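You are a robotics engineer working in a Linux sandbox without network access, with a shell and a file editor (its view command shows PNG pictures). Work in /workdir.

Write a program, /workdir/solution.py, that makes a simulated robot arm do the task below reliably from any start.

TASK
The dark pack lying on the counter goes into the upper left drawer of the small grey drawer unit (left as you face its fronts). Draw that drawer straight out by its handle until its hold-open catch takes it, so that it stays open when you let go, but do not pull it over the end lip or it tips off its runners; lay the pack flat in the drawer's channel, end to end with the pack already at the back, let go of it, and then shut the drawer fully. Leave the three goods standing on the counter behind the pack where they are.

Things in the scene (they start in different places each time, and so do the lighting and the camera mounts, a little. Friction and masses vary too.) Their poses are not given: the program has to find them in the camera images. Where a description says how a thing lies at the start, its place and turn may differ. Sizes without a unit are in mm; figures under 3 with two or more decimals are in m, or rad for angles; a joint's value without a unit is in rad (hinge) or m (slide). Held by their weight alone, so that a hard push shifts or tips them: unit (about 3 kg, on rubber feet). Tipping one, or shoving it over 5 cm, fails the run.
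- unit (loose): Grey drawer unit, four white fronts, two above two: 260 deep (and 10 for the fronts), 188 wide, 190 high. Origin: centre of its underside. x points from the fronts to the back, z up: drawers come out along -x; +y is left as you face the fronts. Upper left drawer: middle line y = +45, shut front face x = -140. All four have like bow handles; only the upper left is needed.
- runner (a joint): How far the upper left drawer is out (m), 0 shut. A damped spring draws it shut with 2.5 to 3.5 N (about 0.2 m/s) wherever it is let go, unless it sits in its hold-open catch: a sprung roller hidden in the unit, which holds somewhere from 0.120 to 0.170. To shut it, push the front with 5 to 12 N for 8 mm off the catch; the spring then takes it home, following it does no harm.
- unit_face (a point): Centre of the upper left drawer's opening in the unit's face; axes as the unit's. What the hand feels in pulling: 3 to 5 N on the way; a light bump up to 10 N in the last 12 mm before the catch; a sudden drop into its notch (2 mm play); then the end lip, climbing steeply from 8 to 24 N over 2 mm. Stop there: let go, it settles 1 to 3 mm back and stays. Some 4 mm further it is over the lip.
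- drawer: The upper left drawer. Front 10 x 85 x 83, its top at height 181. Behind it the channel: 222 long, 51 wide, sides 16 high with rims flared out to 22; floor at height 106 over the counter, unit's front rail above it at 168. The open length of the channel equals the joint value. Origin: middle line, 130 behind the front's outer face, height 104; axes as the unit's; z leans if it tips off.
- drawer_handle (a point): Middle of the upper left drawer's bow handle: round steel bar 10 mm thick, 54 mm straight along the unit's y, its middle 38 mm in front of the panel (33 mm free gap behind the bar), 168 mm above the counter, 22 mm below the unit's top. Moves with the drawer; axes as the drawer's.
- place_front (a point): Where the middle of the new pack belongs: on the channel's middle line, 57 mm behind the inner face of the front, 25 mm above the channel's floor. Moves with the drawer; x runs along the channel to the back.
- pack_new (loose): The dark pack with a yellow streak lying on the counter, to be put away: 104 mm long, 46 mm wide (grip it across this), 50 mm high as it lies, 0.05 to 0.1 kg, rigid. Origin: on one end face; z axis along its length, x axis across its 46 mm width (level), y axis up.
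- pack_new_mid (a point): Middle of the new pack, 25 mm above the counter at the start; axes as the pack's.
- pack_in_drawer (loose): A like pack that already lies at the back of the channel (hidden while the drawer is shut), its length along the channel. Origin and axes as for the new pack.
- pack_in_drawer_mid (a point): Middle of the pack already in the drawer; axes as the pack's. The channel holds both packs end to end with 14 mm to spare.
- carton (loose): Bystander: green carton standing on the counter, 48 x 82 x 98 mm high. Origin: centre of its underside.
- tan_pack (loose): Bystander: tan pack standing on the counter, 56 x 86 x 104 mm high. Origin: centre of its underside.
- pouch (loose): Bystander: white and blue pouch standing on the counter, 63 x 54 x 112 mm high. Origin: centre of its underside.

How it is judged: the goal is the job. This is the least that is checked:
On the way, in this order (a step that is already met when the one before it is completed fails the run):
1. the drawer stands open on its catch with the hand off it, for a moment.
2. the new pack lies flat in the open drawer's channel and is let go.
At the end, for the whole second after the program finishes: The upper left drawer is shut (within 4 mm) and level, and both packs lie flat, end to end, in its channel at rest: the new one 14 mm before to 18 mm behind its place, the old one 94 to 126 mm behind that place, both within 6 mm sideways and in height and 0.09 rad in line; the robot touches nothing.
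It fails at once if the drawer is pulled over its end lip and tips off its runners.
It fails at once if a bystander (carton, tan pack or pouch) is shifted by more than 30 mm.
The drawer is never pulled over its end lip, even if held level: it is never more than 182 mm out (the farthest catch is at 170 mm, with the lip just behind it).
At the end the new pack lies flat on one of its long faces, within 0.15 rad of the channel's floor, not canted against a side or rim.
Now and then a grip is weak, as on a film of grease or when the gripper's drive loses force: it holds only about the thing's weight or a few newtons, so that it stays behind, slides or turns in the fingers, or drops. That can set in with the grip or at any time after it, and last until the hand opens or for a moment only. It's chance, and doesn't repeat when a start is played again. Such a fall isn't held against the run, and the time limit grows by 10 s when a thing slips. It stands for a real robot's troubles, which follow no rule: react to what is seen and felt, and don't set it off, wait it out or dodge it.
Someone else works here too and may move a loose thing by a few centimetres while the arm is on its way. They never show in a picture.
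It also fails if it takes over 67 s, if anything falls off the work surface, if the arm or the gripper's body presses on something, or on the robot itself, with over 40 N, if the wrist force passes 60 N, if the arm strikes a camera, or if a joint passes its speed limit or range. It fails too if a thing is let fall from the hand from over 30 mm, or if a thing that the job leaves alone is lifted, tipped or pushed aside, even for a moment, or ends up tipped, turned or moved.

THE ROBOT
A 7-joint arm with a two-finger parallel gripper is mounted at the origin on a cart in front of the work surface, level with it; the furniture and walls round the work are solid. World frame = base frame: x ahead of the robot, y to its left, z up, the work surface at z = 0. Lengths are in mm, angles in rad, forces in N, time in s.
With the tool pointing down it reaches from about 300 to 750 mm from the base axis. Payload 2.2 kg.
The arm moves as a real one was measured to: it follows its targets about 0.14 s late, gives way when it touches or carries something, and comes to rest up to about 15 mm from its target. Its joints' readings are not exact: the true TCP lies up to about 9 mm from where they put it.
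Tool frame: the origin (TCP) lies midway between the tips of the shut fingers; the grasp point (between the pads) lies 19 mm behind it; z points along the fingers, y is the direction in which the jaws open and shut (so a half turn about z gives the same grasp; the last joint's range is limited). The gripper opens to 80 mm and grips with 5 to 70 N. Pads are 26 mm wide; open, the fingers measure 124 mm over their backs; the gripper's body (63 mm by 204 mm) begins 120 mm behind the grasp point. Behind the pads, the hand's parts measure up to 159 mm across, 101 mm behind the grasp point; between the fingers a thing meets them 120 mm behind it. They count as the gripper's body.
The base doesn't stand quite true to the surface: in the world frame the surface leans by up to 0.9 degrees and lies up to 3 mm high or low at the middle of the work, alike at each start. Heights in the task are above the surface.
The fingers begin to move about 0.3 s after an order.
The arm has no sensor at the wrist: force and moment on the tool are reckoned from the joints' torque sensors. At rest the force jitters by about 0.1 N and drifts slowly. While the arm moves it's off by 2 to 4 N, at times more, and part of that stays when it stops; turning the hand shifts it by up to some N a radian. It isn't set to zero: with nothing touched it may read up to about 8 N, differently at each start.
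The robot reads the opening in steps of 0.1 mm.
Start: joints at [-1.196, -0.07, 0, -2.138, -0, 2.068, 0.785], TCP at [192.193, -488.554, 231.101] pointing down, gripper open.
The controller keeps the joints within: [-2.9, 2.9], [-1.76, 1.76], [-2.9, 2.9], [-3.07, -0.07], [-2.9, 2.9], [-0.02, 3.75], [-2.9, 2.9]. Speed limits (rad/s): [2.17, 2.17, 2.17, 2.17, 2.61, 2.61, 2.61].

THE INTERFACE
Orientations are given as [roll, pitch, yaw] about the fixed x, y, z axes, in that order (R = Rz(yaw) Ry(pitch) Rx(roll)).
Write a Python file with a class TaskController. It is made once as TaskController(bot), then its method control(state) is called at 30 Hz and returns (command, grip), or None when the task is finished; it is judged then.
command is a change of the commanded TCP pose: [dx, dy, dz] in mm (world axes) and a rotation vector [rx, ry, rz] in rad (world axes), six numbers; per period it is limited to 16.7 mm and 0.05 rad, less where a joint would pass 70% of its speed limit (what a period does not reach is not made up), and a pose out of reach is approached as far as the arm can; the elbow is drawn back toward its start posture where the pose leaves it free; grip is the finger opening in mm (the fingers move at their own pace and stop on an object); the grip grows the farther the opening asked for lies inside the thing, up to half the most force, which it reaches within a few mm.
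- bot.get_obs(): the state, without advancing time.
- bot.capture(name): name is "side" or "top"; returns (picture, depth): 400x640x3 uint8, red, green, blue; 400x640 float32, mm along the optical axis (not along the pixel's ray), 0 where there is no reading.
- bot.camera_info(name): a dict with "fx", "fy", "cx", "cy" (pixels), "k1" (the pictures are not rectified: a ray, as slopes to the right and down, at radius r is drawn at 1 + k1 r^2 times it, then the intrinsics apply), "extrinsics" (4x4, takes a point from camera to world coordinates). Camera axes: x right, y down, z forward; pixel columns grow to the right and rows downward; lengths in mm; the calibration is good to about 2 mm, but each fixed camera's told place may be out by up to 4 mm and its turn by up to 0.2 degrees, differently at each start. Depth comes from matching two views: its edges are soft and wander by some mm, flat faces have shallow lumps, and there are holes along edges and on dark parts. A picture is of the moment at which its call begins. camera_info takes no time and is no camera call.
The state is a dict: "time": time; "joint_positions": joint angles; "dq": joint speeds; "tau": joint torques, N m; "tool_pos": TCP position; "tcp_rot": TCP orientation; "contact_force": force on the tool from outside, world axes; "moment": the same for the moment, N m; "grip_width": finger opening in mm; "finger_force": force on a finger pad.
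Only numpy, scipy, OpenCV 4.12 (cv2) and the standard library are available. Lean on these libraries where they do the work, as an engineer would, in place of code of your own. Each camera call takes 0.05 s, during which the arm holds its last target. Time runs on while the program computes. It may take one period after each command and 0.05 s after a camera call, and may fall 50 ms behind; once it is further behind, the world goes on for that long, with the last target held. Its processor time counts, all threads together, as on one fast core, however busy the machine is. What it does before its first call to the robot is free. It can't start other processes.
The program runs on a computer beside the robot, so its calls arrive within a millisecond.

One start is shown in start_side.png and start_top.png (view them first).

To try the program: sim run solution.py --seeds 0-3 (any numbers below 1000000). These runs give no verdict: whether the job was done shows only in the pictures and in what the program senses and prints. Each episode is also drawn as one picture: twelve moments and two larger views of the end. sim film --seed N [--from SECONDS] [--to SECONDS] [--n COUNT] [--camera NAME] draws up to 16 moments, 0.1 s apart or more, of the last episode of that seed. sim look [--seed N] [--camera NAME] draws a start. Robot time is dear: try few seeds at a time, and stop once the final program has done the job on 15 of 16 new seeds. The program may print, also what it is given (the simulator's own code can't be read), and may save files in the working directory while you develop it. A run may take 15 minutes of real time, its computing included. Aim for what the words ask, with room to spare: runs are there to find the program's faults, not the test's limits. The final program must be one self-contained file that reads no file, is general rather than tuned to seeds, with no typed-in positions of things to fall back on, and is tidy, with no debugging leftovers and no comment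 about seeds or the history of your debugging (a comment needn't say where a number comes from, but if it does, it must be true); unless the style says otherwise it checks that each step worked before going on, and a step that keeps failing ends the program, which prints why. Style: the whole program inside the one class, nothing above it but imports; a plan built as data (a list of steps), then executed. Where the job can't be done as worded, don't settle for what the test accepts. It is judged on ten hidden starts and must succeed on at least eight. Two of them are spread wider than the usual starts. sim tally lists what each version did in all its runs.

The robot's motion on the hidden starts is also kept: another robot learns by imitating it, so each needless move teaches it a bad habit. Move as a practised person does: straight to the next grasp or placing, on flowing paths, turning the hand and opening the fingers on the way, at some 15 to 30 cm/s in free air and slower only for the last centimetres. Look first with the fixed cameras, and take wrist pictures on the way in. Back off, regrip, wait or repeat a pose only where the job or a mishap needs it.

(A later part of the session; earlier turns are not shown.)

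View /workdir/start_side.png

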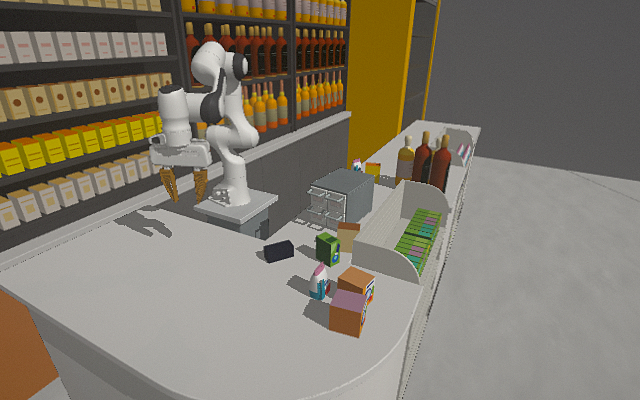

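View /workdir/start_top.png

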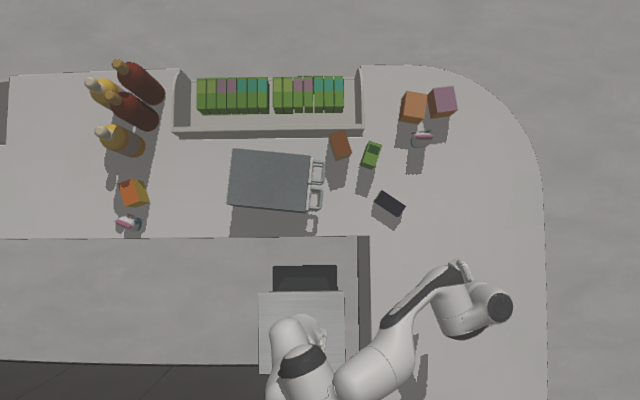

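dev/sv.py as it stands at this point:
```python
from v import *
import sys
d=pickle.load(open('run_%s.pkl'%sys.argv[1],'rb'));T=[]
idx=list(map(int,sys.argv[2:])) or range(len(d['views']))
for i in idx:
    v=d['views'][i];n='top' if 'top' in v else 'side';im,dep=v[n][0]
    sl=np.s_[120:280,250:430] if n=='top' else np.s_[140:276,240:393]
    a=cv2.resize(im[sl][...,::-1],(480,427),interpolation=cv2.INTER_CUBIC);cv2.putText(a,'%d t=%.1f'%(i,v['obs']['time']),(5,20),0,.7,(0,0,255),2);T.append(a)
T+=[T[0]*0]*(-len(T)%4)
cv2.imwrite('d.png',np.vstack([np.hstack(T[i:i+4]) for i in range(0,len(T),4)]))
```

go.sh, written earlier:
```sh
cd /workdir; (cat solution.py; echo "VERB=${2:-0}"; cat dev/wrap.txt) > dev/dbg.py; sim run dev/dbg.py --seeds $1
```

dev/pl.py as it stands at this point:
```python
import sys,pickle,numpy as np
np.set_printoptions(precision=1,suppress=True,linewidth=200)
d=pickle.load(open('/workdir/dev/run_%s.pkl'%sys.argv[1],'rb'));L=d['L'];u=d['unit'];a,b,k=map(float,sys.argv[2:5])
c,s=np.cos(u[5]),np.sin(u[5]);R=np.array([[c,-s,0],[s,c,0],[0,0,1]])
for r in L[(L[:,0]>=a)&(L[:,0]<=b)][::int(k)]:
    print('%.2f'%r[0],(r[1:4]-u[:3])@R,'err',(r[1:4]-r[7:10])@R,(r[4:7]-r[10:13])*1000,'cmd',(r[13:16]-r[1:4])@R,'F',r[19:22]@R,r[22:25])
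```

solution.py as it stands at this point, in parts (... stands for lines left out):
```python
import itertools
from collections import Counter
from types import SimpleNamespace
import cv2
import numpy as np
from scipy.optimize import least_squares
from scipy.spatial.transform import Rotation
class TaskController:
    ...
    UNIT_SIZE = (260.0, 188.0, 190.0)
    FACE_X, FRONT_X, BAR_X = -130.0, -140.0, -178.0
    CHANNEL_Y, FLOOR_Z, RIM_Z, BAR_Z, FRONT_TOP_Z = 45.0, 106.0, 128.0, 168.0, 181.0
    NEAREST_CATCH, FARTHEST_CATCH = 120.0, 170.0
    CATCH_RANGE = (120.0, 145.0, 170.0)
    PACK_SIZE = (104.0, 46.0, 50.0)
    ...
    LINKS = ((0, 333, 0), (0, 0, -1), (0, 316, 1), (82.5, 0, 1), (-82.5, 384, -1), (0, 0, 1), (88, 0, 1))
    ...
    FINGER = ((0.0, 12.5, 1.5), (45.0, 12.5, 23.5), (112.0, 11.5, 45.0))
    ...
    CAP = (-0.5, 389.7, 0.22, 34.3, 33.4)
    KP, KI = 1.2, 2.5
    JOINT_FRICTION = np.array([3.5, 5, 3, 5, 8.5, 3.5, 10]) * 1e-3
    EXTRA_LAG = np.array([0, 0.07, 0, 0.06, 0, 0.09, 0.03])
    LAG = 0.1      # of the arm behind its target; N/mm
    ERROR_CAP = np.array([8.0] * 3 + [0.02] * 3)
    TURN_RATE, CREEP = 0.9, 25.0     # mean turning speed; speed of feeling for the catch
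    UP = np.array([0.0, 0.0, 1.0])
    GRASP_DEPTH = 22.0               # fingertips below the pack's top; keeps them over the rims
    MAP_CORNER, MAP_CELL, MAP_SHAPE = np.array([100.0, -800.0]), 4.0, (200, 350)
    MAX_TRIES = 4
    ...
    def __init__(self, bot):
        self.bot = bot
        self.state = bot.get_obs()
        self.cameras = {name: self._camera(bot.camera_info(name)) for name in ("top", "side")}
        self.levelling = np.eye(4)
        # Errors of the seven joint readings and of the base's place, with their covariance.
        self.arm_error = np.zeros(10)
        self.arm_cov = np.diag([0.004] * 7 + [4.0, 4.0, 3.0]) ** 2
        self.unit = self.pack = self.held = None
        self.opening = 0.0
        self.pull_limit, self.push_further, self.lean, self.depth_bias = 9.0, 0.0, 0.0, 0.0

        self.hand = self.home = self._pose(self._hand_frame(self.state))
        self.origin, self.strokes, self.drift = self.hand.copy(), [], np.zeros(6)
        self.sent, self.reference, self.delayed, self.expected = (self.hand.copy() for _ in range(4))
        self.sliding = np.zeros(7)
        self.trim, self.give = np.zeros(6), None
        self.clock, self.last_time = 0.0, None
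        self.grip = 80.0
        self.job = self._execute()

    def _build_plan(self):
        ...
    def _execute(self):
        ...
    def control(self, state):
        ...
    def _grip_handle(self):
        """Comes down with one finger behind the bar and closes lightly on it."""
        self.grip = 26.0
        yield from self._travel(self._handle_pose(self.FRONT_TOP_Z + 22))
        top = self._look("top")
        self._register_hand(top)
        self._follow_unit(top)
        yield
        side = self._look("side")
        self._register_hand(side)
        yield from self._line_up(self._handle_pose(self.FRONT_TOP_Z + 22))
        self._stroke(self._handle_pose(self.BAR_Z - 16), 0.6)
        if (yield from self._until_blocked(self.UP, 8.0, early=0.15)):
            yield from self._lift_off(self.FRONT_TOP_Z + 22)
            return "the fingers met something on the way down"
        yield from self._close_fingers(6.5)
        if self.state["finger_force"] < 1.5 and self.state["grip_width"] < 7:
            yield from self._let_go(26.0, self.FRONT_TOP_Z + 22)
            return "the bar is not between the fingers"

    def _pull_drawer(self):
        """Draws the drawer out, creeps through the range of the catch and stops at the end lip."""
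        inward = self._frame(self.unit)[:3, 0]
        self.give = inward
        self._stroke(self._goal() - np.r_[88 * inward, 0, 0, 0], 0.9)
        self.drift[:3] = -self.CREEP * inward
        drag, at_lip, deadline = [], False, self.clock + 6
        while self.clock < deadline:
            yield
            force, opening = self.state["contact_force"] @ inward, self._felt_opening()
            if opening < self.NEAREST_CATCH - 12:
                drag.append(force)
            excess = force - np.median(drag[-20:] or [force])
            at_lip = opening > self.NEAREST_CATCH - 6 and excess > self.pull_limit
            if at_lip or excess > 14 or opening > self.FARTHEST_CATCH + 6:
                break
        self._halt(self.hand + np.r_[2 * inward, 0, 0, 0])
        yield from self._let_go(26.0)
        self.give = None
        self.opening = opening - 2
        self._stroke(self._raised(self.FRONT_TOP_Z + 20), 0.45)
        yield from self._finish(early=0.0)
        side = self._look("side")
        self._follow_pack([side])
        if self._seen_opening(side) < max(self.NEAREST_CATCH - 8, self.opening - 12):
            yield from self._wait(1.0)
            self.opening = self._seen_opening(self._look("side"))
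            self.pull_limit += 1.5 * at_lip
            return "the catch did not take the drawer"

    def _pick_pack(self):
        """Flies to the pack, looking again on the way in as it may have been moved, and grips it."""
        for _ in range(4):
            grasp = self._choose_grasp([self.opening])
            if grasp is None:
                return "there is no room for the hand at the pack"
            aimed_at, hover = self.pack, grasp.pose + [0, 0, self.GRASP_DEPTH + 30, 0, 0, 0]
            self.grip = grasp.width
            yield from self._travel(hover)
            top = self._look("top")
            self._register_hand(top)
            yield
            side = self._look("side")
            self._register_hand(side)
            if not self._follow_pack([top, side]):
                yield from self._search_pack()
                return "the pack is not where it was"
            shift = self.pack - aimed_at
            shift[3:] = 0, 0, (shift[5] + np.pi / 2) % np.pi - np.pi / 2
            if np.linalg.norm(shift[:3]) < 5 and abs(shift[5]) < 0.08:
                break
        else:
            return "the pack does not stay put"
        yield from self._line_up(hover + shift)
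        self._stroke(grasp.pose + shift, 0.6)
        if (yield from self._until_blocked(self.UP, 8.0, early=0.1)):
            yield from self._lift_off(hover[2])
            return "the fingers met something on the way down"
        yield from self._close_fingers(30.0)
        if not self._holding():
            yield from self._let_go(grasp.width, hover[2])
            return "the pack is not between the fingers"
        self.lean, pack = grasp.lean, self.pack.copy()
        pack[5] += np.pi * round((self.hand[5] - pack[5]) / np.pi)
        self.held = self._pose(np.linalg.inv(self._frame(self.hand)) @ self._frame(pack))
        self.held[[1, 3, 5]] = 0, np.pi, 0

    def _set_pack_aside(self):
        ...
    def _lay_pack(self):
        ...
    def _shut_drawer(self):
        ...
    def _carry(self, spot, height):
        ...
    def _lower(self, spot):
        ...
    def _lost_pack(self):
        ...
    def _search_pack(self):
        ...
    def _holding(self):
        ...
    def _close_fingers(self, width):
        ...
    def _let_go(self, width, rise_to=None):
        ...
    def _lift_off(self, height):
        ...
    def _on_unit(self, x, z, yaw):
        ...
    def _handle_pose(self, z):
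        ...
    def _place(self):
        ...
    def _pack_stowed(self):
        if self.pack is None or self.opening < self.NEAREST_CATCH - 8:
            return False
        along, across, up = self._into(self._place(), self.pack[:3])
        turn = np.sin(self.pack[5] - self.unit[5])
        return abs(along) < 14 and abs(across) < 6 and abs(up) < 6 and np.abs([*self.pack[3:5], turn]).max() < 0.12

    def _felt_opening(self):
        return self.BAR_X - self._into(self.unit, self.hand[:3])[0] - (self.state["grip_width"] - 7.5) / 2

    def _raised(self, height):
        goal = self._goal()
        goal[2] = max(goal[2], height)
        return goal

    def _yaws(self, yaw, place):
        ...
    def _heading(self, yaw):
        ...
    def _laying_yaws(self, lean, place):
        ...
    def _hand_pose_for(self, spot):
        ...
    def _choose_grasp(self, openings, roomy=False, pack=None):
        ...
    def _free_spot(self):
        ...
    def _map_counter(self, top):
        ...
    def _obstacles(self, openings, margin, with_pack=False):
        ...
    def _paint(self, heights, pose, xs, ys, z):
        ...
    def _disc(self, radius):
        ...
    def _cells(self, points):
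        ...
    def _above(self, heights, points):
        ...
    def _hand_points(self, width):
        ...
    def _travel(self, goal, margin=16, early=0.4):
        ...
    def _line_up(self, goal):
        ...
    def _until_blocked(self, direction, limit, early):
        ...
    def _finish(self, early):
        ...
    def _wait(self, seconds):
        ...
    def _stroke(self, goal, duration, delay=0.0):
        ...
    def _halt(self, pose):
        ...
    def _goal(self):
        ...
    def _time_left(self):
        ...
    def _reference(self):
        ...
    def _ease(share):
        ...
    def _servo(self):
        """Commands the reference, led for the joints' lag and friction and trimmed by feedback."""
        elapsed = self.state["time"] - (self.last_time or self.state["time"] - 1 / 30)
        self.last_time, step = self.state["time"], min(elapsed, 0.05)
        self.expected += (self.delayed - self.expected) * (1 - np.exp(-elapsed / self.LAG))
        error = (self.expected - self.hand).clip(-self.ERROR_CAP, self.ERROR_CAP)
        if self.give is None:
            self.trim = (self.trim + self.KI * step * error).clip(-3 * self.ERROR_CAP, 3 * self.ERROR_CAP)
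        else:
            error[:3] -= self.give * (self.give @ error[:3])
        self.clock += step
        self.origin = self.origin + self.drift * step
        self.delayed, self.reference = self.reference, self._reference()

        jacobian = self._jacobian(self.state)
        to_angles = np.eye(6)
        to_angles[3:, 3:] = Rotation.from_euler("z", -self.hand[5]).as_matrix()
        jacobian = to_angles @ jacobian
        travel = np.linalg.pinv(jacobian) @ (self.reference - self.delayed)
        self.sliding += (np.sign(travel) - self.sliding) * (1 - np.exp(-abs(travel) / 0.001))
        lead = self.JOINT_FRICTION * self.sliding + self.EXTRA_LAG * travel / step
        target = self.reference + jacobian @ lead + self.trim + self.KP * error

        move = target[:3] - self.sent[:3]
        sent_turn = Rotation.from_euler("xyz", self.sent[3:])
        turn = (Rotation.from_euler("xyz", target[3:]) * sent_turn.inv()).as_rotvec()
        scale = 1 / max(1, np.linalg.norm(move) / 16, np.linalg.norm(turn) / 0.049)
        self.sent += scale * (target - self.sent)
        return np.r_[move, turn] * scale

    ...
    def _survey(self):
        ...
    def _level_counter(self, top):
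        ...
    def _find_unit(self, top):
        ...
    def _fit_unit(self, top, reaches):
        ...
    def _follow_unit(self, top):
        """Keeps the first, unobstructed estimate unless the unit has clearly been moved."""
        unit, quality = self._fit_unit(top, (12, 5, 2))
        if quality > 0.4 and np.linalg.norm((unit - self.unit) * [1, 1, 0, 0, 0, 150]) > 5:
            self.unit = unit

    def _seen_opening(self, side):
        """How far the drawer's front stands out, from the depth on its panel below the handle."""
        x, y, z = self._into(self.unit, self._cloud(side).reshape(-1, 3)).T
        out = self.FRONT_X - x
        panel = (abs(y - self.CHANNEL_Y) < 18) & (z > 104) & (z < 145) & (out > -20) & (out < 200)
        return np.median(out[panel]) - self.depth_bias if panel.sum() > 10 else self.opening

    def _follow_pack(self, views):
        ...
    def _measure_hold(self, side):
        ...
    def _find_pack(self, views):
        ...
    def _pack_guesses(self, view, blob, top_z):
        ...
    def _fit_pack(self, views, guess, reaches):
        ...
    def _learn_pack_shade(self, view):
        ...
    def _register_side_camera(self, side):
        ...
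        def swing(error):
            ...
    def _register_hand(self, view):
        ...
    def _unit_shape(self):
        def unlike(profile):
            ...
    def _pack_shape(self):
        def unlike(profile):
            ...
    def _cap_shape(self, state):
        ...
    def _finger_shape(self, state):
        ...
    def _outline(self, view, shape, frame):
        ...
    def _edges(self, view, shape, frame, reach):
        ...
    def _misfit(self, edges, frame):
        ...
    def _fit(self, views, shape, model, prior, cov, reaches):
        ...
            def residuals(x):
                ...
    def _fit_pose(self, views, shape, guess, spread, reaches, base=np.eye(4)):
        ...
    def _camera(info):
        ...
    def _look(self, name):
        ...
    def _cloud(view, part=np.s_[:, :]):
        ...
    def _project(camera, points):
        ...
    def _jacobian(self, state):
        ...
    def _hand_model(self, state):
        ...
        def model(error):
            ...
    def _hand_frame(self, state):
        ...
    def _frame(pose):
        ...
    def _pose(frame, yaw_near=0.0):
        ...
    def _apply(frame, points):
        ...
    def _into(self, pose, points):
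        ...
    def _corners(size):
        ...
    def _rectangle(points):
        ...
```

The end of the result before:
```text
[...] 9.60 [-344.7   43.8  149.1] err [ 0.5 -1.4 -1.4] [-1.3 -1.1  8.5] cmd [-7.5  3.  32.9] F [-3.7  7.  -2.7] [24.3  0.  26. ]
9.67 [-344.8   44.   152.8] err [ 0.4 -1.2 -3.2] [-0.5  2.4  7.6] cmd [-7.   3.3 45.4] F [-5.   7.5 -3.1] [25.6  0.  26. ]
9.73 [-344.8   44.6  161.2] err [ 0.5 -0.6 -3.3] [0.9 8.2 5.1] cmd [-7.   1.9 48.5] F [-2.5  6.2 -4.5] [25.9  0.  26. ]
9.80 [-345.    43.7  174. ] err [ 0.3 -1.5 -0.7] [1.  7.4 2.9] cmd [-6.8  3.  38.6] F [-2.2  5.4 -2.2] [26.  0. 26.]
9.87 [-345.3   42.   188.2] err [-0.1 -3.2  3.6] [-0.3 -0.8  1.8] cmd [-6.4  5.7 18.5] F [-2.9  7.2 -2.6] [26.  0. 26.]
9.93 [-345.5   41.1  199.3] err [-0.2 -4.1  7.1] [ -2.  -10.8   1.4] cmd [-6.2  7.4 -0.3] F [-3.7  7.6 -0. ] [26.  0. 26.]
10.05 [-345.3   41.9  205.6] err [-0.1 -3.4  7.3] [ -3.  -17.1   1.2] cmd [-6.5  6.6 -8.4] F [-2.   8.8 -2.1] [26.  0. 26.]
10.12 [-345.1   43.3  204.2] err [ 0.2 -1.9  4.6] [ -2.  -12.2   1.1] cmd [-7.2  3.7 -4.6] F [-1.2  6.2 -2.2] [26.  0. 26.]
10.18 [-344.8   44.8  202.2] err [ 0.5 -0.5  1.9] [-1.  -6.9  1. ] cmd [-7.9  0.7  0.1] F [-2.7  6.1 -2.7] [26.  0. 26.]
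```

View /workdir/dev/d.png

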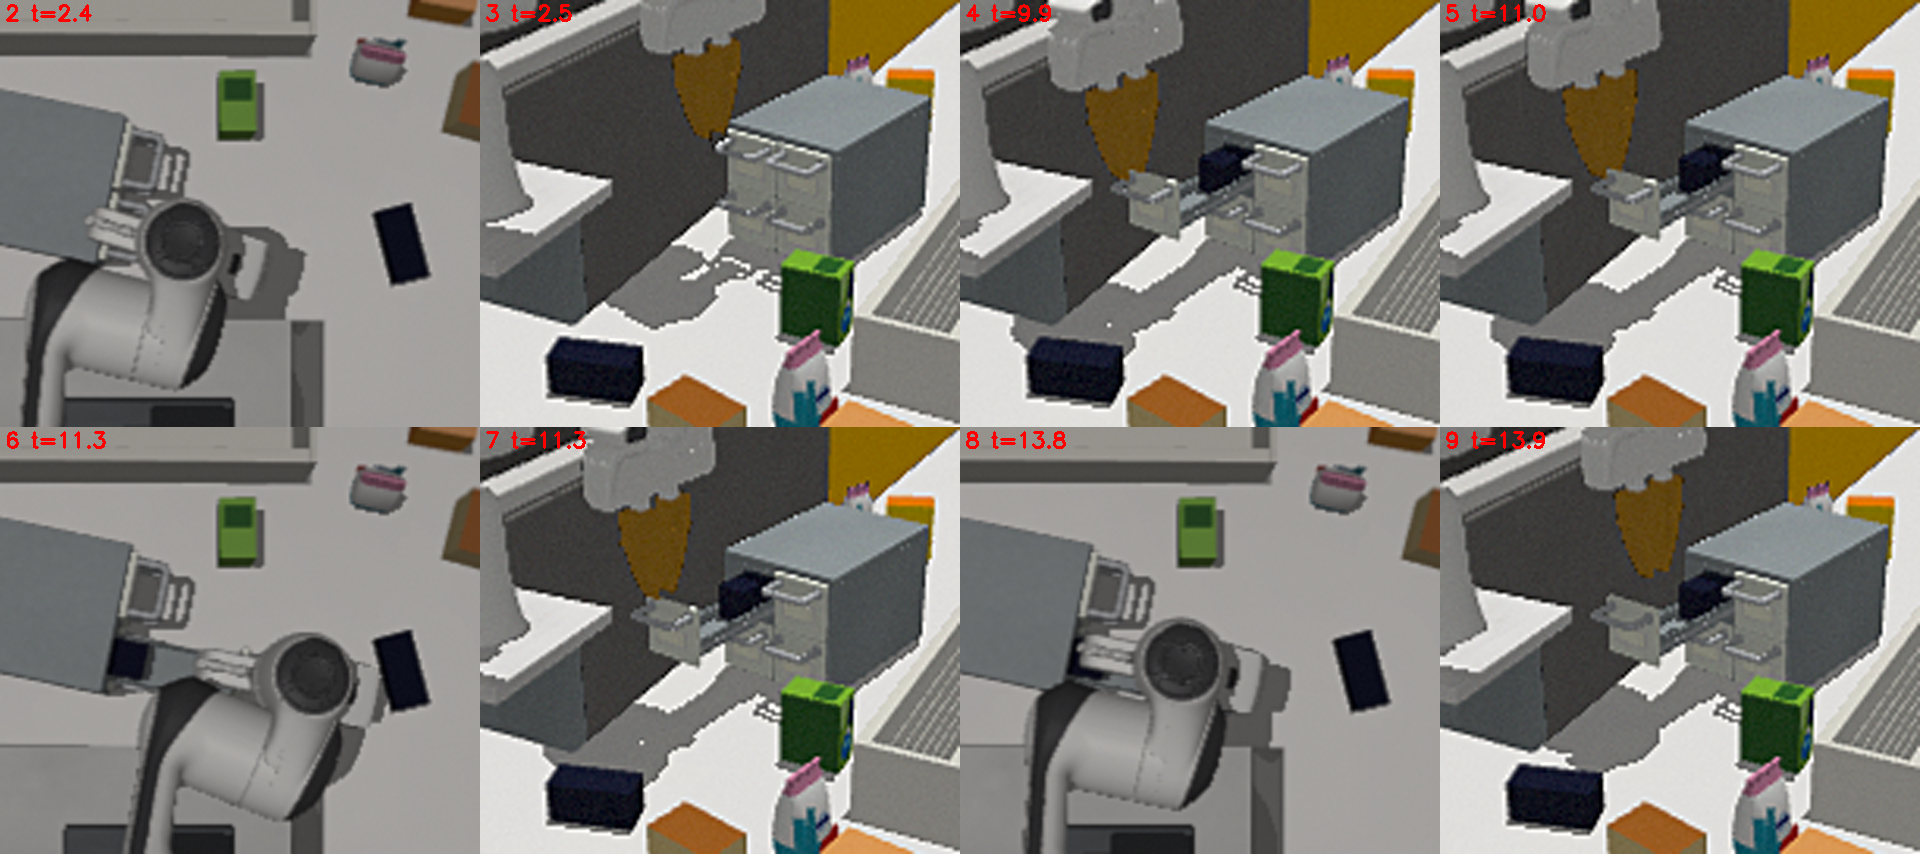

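```bash
cd /workdir; python3 - <<'E'
s=open('solution.py').read()
def rep(a,b):
    global s
    assert s.count(a)==1,a
    s=s.replace(a,b)
a=s.index("    def _pull_drawer(");b=s.index("    def _pick_pack(")
s=s[:a]+'''    def _pull_drawer(self):
        """Draws the drawer out until it stands at the end lip, lets go and sees that it stays."""
        inward = self._frame(self.unit)[:3, 0]
        self.give = inward
        self._stroke(self._goal() - np.r_[max(0, 72 - self.opening) * inward, 0, 0, 0], 0.95)
        self.drift[:3] = -self.CREEP * inward
        yield from self._feel_for_lip(inward)
        bar = self._held_bar() + 2 * inward
        self._halt(self.hand + np.r_[2 * inward, 0, 0, 0])
        yield from self._let_go(26.0)
        self.give = None
        self._stroke(self._raised(self.FRONT_TOP_Z + 16), 0.45)
        yield from self._finish(early=0.05)
        self._follow_unit(self._look("top"))
        self.opening = self.BAR_X - self._into(self.unit, bar)[0]
        yield
        side = self._look("side")
        self._follow_pack([side])
        return (yield from self._check_open(side))

    def _feel_for_lip(self, inward):
        """Returns once the drawer has slowed on the bump, dropped into the notch and stalled on the lip."""
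        times, outs, drag = [], [], []
        bump_at, dropped, deadline = None, False, self.clock + 6
        while self.clock < deadline:
            yield
            force, out = self.state["contact_force"] @ inward, self.BAR_X - self._into(self.unit, self._held_bar())[0]
            times.append(self.state["time"])
            outs.append(out)
            if out < self.NEAREST_CATCH - 12 or len(outs) < 12:
                drag.append(force)
                if force - drag[0] > 22:
                    return
                continue
            pace = (out - outs[-3]) / (times[-1] - times[-3]) / self.CREEP
            excess = force - np.median(drag[-10:])
            if bump_at is None and pace < 0.75:
                bump_at = out
            dropped |= bump_at is not None and pace > 1.2
            if pace < 0.35 and (dropped or excess > self.pull_limit):
                return
            if out > min(self.FARTHEST_CATCH + 7, (bump_at or np.inf) + 20) or excess > 12:
                return

    def _check_open(self, side):
        """Says so if the drawer no longer stands where it was left."""
        if self._seen_opening(side) < max(self.NEAREST_CATCH, self.opening) - 18:
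            yield from self._wait(1.0)
            seen = self._seen_opening(self._look("side"))
            self.opening = seen * (seen > 12)
            return "the catch does not hold the drawer"

'''+s[b:]
rep('''    def _felt_opening(self):
        return self.BAR_X - self._into(self.unit, self.hand[:3])[0] - (self.state["grip_width"] - 7.5) / 2
''','''    def _held_bar(self):
        """The handle's bar lies against the inner finger, even if the pull has forced the jaws apart."""
        return self.hand[:3] + self._frame(self.unit)[:3, 0] * (self.state["grip_width"] - 7.5) / 2
''')
rep('''(abs(y - self.CHANNEL_Y) < 18) & (z > 104) & (z < 145) & (out > -20) & (out < 200)
        return np.median(out[panel]) - self.depth_bias if panel.sum() > 10 else self.opening
''','''(abs(y - self.CHANNEL_Y) < 30) & (z > 116) & (z < 146) & (out > -20) & (out < 200)
        if panel.sum() < 20:
            return self.opening
        return np.median(out[panel & (out > np.percentile(out[panel], 90) - 12)]) - self.depth_bias
''')
rep("_close_fingers(6.5)","_close_fingers(7.0)")
rep('self.state["grip_width"] < 7:','self.state["grip_width"] < 7.4:')
rep("0.9, 25.0 ","0.9, 45.0 ")
rep("self.depth_bias = 9.0","self.depth_bias = 7.5")
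rep("150]) > 5:","150]) > 3:")
rep('''        self.expected += (self.delayed - self.expected) * (1 - np.exp(-elapsed / self.LAG))
''','''        for target, span in ((self.delayed, 1 / 30), (self.reference, max(0, elapsed - 1 / 30))):
            self.expected += (target - self.expected) * (1 - np.exp(-span / self.LAG))
''')
open('solution.py','w').write(s)
E
cat > dev/pp.py <<'E'
import sys,pickle,numpy as np
for k in sys.argv[1:]:
  d=pickle.load(open('/workdir/dev/run_%s.pkl'%k,'rb'));L=d['L'];u=d['views'][2]['unit']
  a=np.array([np.cos(u[5]),np.sin(u[5]),0]);t0=[t for t,n in d['ev'] if n.startswith('pull')][0]
  L=L[L[:,0]>=t0];L=L[:np.argmax(L[:,24]>20)+7];o=-178-(L[:,1:4]-u[:3])@a;v=np.r_[0,0,(o[2:]-o[:-2])/(L[2:,0]-L[:-2,0])];F=L[:,19:22]@a
  m=o>85;print(k,'grip at %.1f F0 %.1f'%(o[0],F[0]),' '.join('%.0f/%.0f/%.0f'%x for x in zip(o[m],v[m],F[m]-np.median(F[m][:12]))))
E
bash dev/go.sh 0-1 1;python3 dev/pp.py 413050 415268
```

```text
seed 0: ran (21.57 s, 0.46 s of it while the program computed)
  peaks (forces smoothed over 0.04 s; joint_speed as a share of its limit): {'wrist_N': 11.2, 'joint_speed': 0.49}
  printed:
    0.05 hand top 1.0 [ 5.25  3.22 -1.63]
    0.05 hand side 0.98 [ 0.42  0.72 -2.48]
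    0.05 seen 1.9 had 0.0
    0.05 plan 5 413050 [547.84 159.09   1.37] [ 460.73 -358.55   25.      0.      0.      0.25]
    0.05 >> grip the handle
    2.44 hand top 1.0 [ 0.23 -0.52 -0.25]
    2.52 hand side 0.58 [-0.61 -0.07 -0.16]
    4.04 >> pull to the catch
    7.76 pack True 0.91 [-0.4   0.89  0.    0.    0.   -0.  ]
    7.76 seen 162.8 had 167.1
    7.76 >> pick up the pack
    8.41 hand top 0.97 [ 0.22 -0.44  0.38]
    8.49 hand side 0.98 [ 0.34  0.04 -0.1 ]
    8.49 pack True 1.0 [-0.23  0.08  0.    0.    0.    0.  ]
    10.28 >> lay the pack in
    11.81 hand top 0.94 [-0.08  0.2  -0.  ]
    11.89 hand side 0.81 [-0.1  -0.07 -0.37]
    11.89 hold 0.57 [-1.38  3.25 -0.  ] [-0.89  1.14  0.  ]
    13.61 short 0.5 off [-0.83  1.52  0.45]
    14.47 pack False 0.29 [0. 0. 0. 0. 0. 0.]
    Trying again to lay the pack in: the pack does not lie flat in the channel.
    15.07 plan 3 413050 [547.84 159.09   1.37] [466.74  -9.31 133.8    0.    -0.02   1.35]
    15.07 >> pick up the pack
    15.32 hand top 1.0 [0.02 0.03 0.  ]
    15.40 hand side 0.98 [-0.21 -0.06 -0.06]
    15.40 pack True 0.22 [11.62 27.48  2.89  0.02 -0.02 -1.52]
    Trying again to pick up the pack: there is no room for the hand at the pack.
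    15.40 plan 8 413050 [547.84 159.09   1.37] [478.36  18.17 136.69   0.02  -0.04  -0.17]
    15.40 >> shut the drawer
    18.18 seen 23.6 had 167.1
    Trying again to shut the drawer: it still stands 24 mm out.
    18.18 plan 1 413050 [547.84 159.09   1.37] [478.36  18.17 136.69   0.02  -0.04  -0.17]
    18.18 >> shut the drawer
    20.23 seen 1.9 had 23.6
    Done: the pack is in the drawer and the drawer is shut.
seed 1: ran (40.17 s, 0.2 s of it while the program computed)
  peaks (forces smoothed over 0.04 s; joint_speed as a share of its limit): {'wrist_N': 8.93, 'joint_speed': 0.36}
  printed:
    0.05 hand top 1.0 [ 1.81  7.05 -2.45]
    0.05 hand side 0.93 [-0.08 -0.49  1.59]
    0.05 seen 4.2 had 0.0
    0.05 plan 5 415268 [577.51 251.71   1.73] [ 448.82 -354.96   25.      0.      0.      1.91]
    0.05 >> grip the handle
    2.91 hand top 0.97 [-2.1  -1.03 -1.35]
    2.99 hand side 0.54 [-0.4  -0.05  0.29]
    4.51 >> pull to the catch
    7.56 pack True 1.0 [-0.17 -0.3   0.    0.    0.   -0.01]
    7.56 seen 133.9 had 142.3
    7.56 >> pick up the pack
    8.78 hand top 0.97 [-0.19  0.47 -0.33]
    8.86 hand side 0.88 [ 0.19 -0.01 -0.2 ]
    8.86 pack True 1.0 [-0.08 -0.09  0.    0.    0.    0.  ]
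    10.47 >> lay the pack in
    12.07 hand top 0.94 [ 0.06 -0.33 -0.03]
    12.16 hand side 0.81 [0.05 0.05 0.43]
    12.16 hold 0.56 [1.68 2.79 0.  ] [1.68 0.74 0.01]
    12.91 short 70.5 off [-3.06 -2.9  70.48]
    12.91 hand top 1.0 [-0.03 -0.19 -0.06]
    12.99 hand side 0.8 [-0.58 -0.11  0.15]
    12.99 hold 0.48 [1.68 0.74 0.01] [ 1.85 -0.44  0.09]
    13.68 short 69.3 off [-0.41 -1.74 69.35]
    13.68 hand top 0.97 [-0.15  0.33 -0.07]
    13.76 hand side 0.83 [0.08 0.03 0.16]
    13.76 hold 0.48 [ 1.85 -0.44  0.09] [ 1.53 -5.22  0.18]
    15.44 short 3.4 off [-0.22 -0.49  3.43]
    16.31 pack False 0.12 [0. 0. 0. 0. 0. 0.]
    Trying again to lay the pack in: the pack does not lie flat in the channel.
    20.39 plan 3 415268 [577.51 251.71   1.73] [566.36  38.05 138.35   0.09  -0.02   1.73]
    20.39 >> pick up the pack
    23.06 hand top 0.97 [ 0.09 -0.31 -0.01]
    23.14 hand side 0.94 [0.01 0.08 0.36]
    23.14 pack False 0.24 [0. 0. 0. 0. 0. 0.]
    Trying again to pick up the pack: the pack is not where it was.
    27.25 plan 3 415268 [577.51 251.71   1.73] [566.37  38.09 138.54   0.09  -0.02   1.73]
    27.25 >> pick up the pack
    29.92 hand top 0.97 [ 0.05 -0.16  0.01]
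    30.00 hand side 0.91 [0.02 0.09 0.31]
    30.00 pack False 0.34 [0. 0. 0. 0. 0. 0.]
    Trying again to pick up the pack: the pack is not where it was.
    34.05 plan 1 415268 [577.51 251.71   1.73] [566.79  37.96 135.06   0.09  -0.01   1.73]
    34.05 >> shut the drawer
    38.82 seen 1.2 had 142.3
    Done: the pack is in the drawer and the drawer is shut.
seed 0 drawn, picture: /workdir/pics/film_29_0.png
seed 1 drawn, picture: /workdir/pics/film_29_1.png
2 run
413050 grip at 2.5 F0 -2.5 86/115/0 90/103/0 92/91/-1 95/80/-0 97/69/-1 99/59/-1 100/51/-1 102/46/0 103/42/-0 105/39/1 106/38/1 107/38/1 108/39/0 110/39/-2 111/41/0 112/42/-0 114/43/-0 115/44/0 117/45/1 118/45/0 120/45/-1 121/46/-1 123/46/0 124/45/1 126/45/2 127/45/1 129/45/1 130/45/-1 132/44/-1 133/44/-0 135/44/1 136/44/0 138/44/2 139/44/1 141/46/-0 142/48/0 144/48/-1 146/46/-1 147/44/1 148/44/1 150/43/1 151/43/1 153/44/-1 154/43/0 155/41/1 157/36/1 158/31/1 158/26/2 159/24/2 160/24/2 161/27/2 162/36/1 165/55/1 167/65/1 168/53/5 169/30/4 169/14/5 169/12/4 169/6/1 169/-8/-3 168/-20/-6 168/-20/-7 167/-14/-6
415268 grip at 2.6 F0 3.9 88/130/0 92/119/-0 96/108/1 99/97/1 101/87/0 104/78/-0 106/68/1 108/59/-0 109/51/1 111/46/-0 112/43/-0 113/40/-0 115/39/-1 116/38/0 117/38/1 119/38/2 120/39/1 121/40/1 123/41/1 124/41/0 125/42/1 127/42/1 128/43/1 130/43/1 131/41/2 132/32/3 132/20/4 133/13/4 133/12/4 134/14/4 134/15/4 135/17/5 136/21/3 137/32/0 139/52/1 142/70/1 143/61/4 144/32/5 144/16/5 145/12/5 145/4/1 144/-8/-1 143/-16/-1 143/-14/-0 143/-11/0
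```

```bash
cd /workdir/dev; python3 sv.py 413050 8 9 10 11 12 14 15 16; mv d.png t.png; python3 sv.py 415268 7 9 11 13 14 15 17 18; python3 pl.py 415268 11.9 16.4 3; python3 pl.py 413050 11.8 14.5 3
```

View /workdir/dev/t.png

View /workdir/dev/d.png

```text
11.91 [-304.5   93.8  222.5] err [ 0.3  3.6 -3. ] [ 1.3 -5.  -1.9] cmd [ 28.1 -31.2   7. ] F [-1.5  0.8 -2.4] [44.4 35.  30. ]
12.01 [-280.3   80.3  224.6] err [ 0.9  1.7 -1.1] [ 2.9 -3.6  0.3] cmd [ 20.9 -25.    2.9] F [-2.5  0.2 -1.4] [44.4 35.  30. ]
12.16 [-249.8   65.   224.3] err [ 2.   0.8 -1.4] [1.9 1.  3.7] cmd [  6.1 -17.5   3.3] F [-1.5 -0.7 -2.4] [44.4 35.  30. ]
12.31 [-234.8   57.4  222.5] err [ 0.3  1.3 -3. ] [-0.5  2.1  3.8] cmd [  6.1 -17.    6.2] F [-3.   1.2 -0.4] [44.4 35.  30. ]
12.41 [-226.7   52.4  222.6] err [-1.7  1.3 -2. ] [1.5 1.2 1. ] cmd [  6.1 -13.8   6.2] F [-2.7  1.3 -0.4] [44.4 35.  30. ]
12.51 [-216.9   48.2  223.3] err [ 1.   0.7 -0.8] [1.8 1.4 3.7] cmd [-5.8 -8.8  4.6] F [-1.   0.9  0.8] [44.4 35.  30. ]
12.61 [-210.4   46.3  223.3] err [ 4.2  0.3 -0.5] [0.9 0.6 6.7] cmd [-16.9  -5.5  -6.4] F [-0.1  1.   0.2] [44.4 35.  30. ]
12.71 [-210.2   46.6  220.9] err [ 3.1  1.2 -0.3] [-3.1  0.5  5.6] cmd [-17.2  -8.3 -16.8] F [-0.9  1.9 -0.5] [44.4 35.  30. ]
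12.81 [-214.    44.7  214.4] err [-1.1 -0.4  0.4] [-1.5  0.9  0.2] cmd [ -8.8  -5.2 -26.9] F [-1.7  1.  -0.9] [44.4 35.  30. ]
12.91 [-215.7   42.1  202.2] err [0. 0. 0.] [0. 0. 0.] cmd [-8.  -1.  -8.8] F [-2.2  1.5  6.5] [44.4 35.  30. ]
13.11 [-214.5   42.9  190.4] err [  0.6   0.3 -13.6] [-3.2 -8.7  6.8] cmd [-12.6  -0.3  47.9] F [-1.1  1.  -3.4] [44.4 35.  30. ]
13.21 [-212.3   45.5  199.6] err [ 1.4  1.6 -9.9] [-15.4 -11.   -1. ] cmd [-16.7  -6.   47.6] F [-0.2  1.4 -2.2] [44.3 35.  30. ]
13.31 [-215.3   42.8  219.9] err [-2.4 -1.8  3.4] [-5.1 -7.  -3.2] cmd [-8.8 -0.6  8.8] F [-1.7  1.4 -1.1] [44.3 35.  30. ]
13.41 [-220.8   40.6  231.5] err [-8.2 -4.2 11.6] [13.5 -4.2 -6.6] cmd [  5.6   6.2 -26.3] F [-4.2  1.4  2.4] [44.3 35.  30. ]
13.51 [-219.9   45.9  223.4] err [-7.5  0.9  6. ] [-0.3 -6.1 -6.3] cmd [  6.8  -6.  -31.9] F [-3.   1.2  1.3] [44.3 35.  30. ]
13.61 [-214.6   46.7  207.1] err [-2.2  1.7 -2.2] [-4.4 -4.9 -1.7] cmd [ -3.4  -8.5 -21.7] F [-0.1  3.3  4.9] [44.4 35.  30. ]
13.76 [-212.3   42.4  192.5] err [ 0.6 -0.9 -7.8] [ 1.2  0.5 -0.3] cmd [-8.7 -0.7 20.3] F [-1.5 -0.5 -3.4] [44.3 35.  30. ]
13.91 [-211.6   45.   189.1] err [  1.    1.1 -14. ] [-9.8 -4.  -0.9] cmd [-11.3  -2.7  49.6] F [-1.3  2.1 -6.1] [44.4 35.  30. ]
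14.01 [-211.1   45.4  204.6] err [ 1.3  0.9 -4.2] [-12.2  -7.3   1.6] cmd [-12.3  -4.2  32.8] F [-2.   0.2 -2.9] [44.4 35.  30. ]
14.11 [-212.4   43.   222.9] err [-0.4 -1.8  8.6] [ 3.  -2.   0.7] cmd [ -9.5   0.9 -12.2] F [-3.7  0.1  0.5] [44.3 35.  30. ]
14.21 [-217.    43.6  225.1] err [-5.1 -1.3  9.7] [ 9.3 -2.3 -3.9] cmd [  2.8  -0.7 -28.6] F [-3.2 -0.8 -0.4] [44.3 35.  30. ]
14.31 [-216.    47.2  213.3] err [-4.1  2.2  2.5] [-2.2 -2.1 -4.9] cmd [  3.5  -9.7 -26.5] F [-2.8  2.5  2.8] [44.4 35.  30. ]
14.41 [-213.3   43.2  202.6] err [-1.4 -1.7  1.5] [ 6.  -5.  -1.9] cmd [ -0.6  -1.4 -30.8] F [-1.9 -0.4  0.6] [44.4 35.  30. ]
14.51 [-210.4   43.5  188.6] err [ 1.5 -1.5  0.6] [ 2.6 -0.9  0.3] cmd [ -6.4  -1.4 -31.8] F [-2.5 -0.1 -1.7] [44.4 35.  30. ]
14.61 [-209.2   45.6  169.7] err [ 2.7  0.6 -3.7] [-4.3  2.8  0.6] cmd [ -8.9  -5.2 -19.4] F [ 0.   0.6 -2.1] [44.4 35.  30. ]
14.71 [-208.5   45.8  153.9] err [ 3.4  0.8 -5.6] [-6.1  3.9  0.7] cmd [-10.7  -4.9  -6.3] F [-0.2  0.1  0.7] [44.4 35.  30. ]
14.81 [-208.6   45.   146.3] err [ 3.2  0.  -2.4] [-5.   3.7  1.1] cmd [-10.7  -2.6  -4.7] F [-0.1  0.8 -2.4] [44.4 35.  30. ]
14.91 [-208.6   45.1  142.6] err [3.2 0.1 1. ] [-4.3  3.5  1.8] cmd [-11.5  -2.8  -9.7] F [ 1.9  2.2 -1.1] [44.4 35.  30. ]
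15.01 [-208.6   45.3  138.6] err [3.2 0.3 2.5] [-1.3  3.   2. ] cmd [-12.2  -2.9 -11.6] F [-1.6  0.9 -1.2] [44.4 35.  30. ]
15.11 [-209.2   44.8  135.5] err [ 2.6 -0.2  4. ] [1.6 1.5 2. ] cmd [-11.4  -1.6 -13.2] F [-3.9  2.9  5.4] [44.4 35.  30. ]
15.21 [-210.3   44.6  134.4] err [ 1.6 -0.4  6.3] [2.5 0.9 1.6] cmd [ -9.3  -0.8 -16.7] F [-2.2  2.   4.1] [44.4 35.  30. ]
15.31 [-211.1   44.5  132.4] err [ 0.8 -0.5  6.5] [2.8 0.3 1.5] cmd [ -7.8  -0.4 -16.1] F [-1.7  2.3  3.4] [44.4 35.  30. ]
15.41 [-211.8   44.5  130.1] err [ 0.  -0.5  5. ] [ 2.8 -0.1  1.1] cmd [ -6.2  -0.3 -13.5] F [-2.4  1.4  4.5] [44.4 35.  30. ]
15.51 [-212.5   44.5  129.1] err [-0.4 -0.  -0.5] [-0.  -0.2 -0.2] cmd [-5.1 -1.3 -0.8] F [-3.9  1.4  3.1] [44.4 35.  58. ]
15.61 [-212.4   44.3  129.5] err [-0.3 -0.2 -0. ] [ 0.8 -0.4  0.6] cmd [-5.2 -0.8 -1.7] F [-3.   2.9  3.5] [44.4 35.  58. ]
15.71 [-212.2   44.1  129.9] err [-0.2 -0.4  0.3] [ 1.5 -0.6  1.1] cmd [-5.6 -0.4 -2.6] F [-2.6  3.   4. ] [44.4 35.  58. ]
15.81 [-212.2   44.2  129.8] err [-0.1 -0.3  0.2] [ 1.2 -0.5  1.2] cmd [-5.7 -0.5 -2.4] F [-2.8  1.6 -2.4] [47.9  0.  58. ]
15.91 [-212.1   44.8  129. ] err [-0.1  0.3 -0.8] [-0.4 -0.2  0.7] cmd [-9.3 -3.9 21.8] F [-2.1  3.6 -2.8] [55.9  0.1 58. ]
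16.01 [-212.9   44.   131.9] err [-0.8 -0.5 -2.6] [0.2 0.1 0.4] cmd [-10.2  -0.   43.9] F [-3.3  2.5 -2.1] [57.8  0.  58. ]
16.11 [-213.9   44.3  144.4] err [-1.9 -0.2 -2.7] [-5.1  4.   1.3] cmd [-9.1  0.1 53.9] F [-3.2  1.  -3.6] [58.  0. 58.]
16.21 [-215.    43.3  166.9] err [-2.9 -1.2  2.1] [-1.3  6.   3.7] cmd [-7.5  1.7 38.2] F [-3.3  0.1 -1.5] [58.  0. 58.]
16.31 [-214.7   42.7  189.3] err [-2.7 -1.8  7.9] [9.1 5.1 1.4] cmd [-9.   1.7  6.3] F [-2.7  0.3 -1.3] [58.  0. 58.]
11.81 [-313.3   28.8  224.3] err [-0.3 -0.3 -1.9] [ 1.2  1.6 -0.4] cmd [37.  16.2  5.2] F [-13.7   6.3  -3.9] [44.4 35.  30. ]
12.01 [-274.7   39.5  225.6] err [ 1.   2.5 -0.5] [-2.   6.5 -3.3] cmd [18.8  4.9 -0.3] F [-15.    5.7  -3.5] [44.4 35.  30. ]
12.11 [-263.2   42.1  224. ] err [-2.3  1.9 -1.2] [-1.1  2.4  1.9] cmd [22.   4.2  2. ] F [-13.8   4.6  -1.2] [44.4 35.  30. ]
12.21 [-251.2   43.4  222. ] err [-2.1  0.8 -2.6] [1.  1.1 1.7] cmd [14.7  4.2  6. ] F [-14.8   4.4  -3.4] [44.4 35.  30. ]
12.31 [-240.4   44.3  221.4] err [ 2.   0.2 -2.9] [2.2 2.6 3.2] cmd [-1.1  3.8  5.1] F [-12.7   4.2  -3.3] [44.4 35.  30. ]
12.41 [-236.1   44.6  221.4] err [ 3.7 -0.  -2.3] [1.8 2.8 4.4] cmd [-9.7  3.1 -7.3] F [-14.4   5.2  -2.9] [44.4 35.  30. ]
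12.51 [-238.1   44.6  218. ] err [ 0.7 -0.2 -1.7] [-1.9  1.8 -0.5] cmd [ -6.2   2.1 -18.1] F [-13.8   2.3  -1.9] [44.4 35.  30. ]
12.61 [-240.7   45.5  209.9] err [-2.3  0.5 -1.2] [-7.9  0.6 -5.9] cmd [ -0.6  -0.2 -26.3] F [-15.1   3.5  -2.4] [44.4 35.  30. ]
12.71 [-240.6   47.1  197.5] err [-2.3  2.1 -1.2] [-8.9  0.  -5.8] cmd [ -0.7  -4.1 -29.4] F [-14.3   3.6  -2. ] [44.4 35.  30. ]
12.81 [-238.9   47.2  182.4] err [-0.7  2.2 -2. ] [-7.  -1.8 -2.6] cmd [ -4.4  -4.3 -26.7] F [-14.    4.2  -2.7] [44.4 35.  30. ]
12.91 [-237.8   46.4  166.7] err [ 0.5  1.4 -3.2] [-3.1 -4.4 -1. ] cmd [ -7.1  -1.9 -17.4] F [-15.    4.3  -2.9] [44.4 35.  30. ]
13.01 [-238.4   46.5  153.7] err [-0.2  1.5 -4.2] [ 2.8 -4.4  0.1] cmd [-5.9 -1.2 -5.3] F [-14.    2.8  -3.1] [44.4 35.  30. ]
13.11 [-239.2   46.7  146.4] err [-1.   1.7 -3.3] [ 5.6 -3.9  0.7] cmd [-4.  -1.9 -2.8] F [-14.3   4.3  -3.5] [44.4 35.  30. ]
13.21 [-239.    46.1  143.6] err [-0.7  1.1 -0.2] [ 1.8 -3.8  2.3] cmd [-4.4 -0.7 -7.3] F [-15.5   3.9  -3. ] [44.4 35.  30. ]
13.31 [-238.4   46.3  140.9] err [-0.1  1.3  1.9] [-1.2 -3.3  5. ] cmd [ -5.7  -1.3 -10.2] F [-16.3   5.2  -2.9] [44.4 35.  30. ]
13.41 [-238.4   46.8  136.8] err [-0.1  1.8  1.7] [-1.5 -2.8  4.8] cmd [-5.8 -2.3 -7.4] F [-13.9   6.4  -2.2] [44.4 35.  30. ]
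13.51 [-238.8   46.8  132.9] err [-0.5  1.8  0.4] [ 0.9 -2.5  3.6] cmd [-4.8 -2.4 -1.5] F [-14.1   5.5   2.3] [44.4 35.  30. ]
13.61 [-239.1   46.5  132.6] err [0. 0. 0.] [0. 0. 0.] cmd [-5.8  1.2  1. ] F [-14.5   6.3   4.3] [44.4 35.  58. ]
13.71 [-238.9   46.3  132.8] err [ 0.2 -0.2  0.2] [-0.4 -0.3 -0.2] cmd [-6.2  1.7  0.6] F [-14.7   4.6   1.2] [44.4 35.  58. ]
13.81 [-238.9   46.3  132.8] err [ 0.1 -0.2  0.2] [-0.4 -0.9 -0.4] cmd [-6.2  1.7  0.5] F [-14.7   4.1   0.9] [44.4 35.  58. ]
13.91 [-238.9   46.3  132.8] err [ 0.2 -0.2  0.2] [-0.4 -1.3 -0.6] cmd [-6.3  1.8  0.4] F [-14.6   4.3   0.8] [44.4 35.  58. ]
14.01 [-239.    46.4  132.8] err [ 0.  -0.1  0.2] [-0.3 -1.6 -0.9] cmd [-5.8  0.   7.3] F [-14.5   4.3  -2.3] [50.6  0.  58. ]
14.11 [-239.2   46.2  133. ] err [-0.2 -0.4 -0.5] [-0.8 -1.8 -1.2] cmd [-3.9  0.3 28.1] F [-14.5   4.9  -3. ] [57.  0. 58.]
14.21 [-239.1   45.9  138.2] err [-0.  -0.6 -2.4] [ 2.5 -1.8 -1.1] cmd [-4.   2.5 47.6] F [-14.2   4.6  -5.3] [57.9  0.  58. ]
14.31 [-239.1   46.   153.8] err [-0.  -0.5 -1. ] [ 9.2 -0.8 -0.8] cmd [-3.8  2.2 49.5] F [-14.    4.5  -4. ] [58.  0. 58.]
14.41 [-239.3   44.   176.4] err [-0.2 -2.5  4.5] [ 1.2  0.4 -1. ] cmd [-2.9  5.5 27.9] F [-14.8   2.4  -2.3] [58.  0. 58.]
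```

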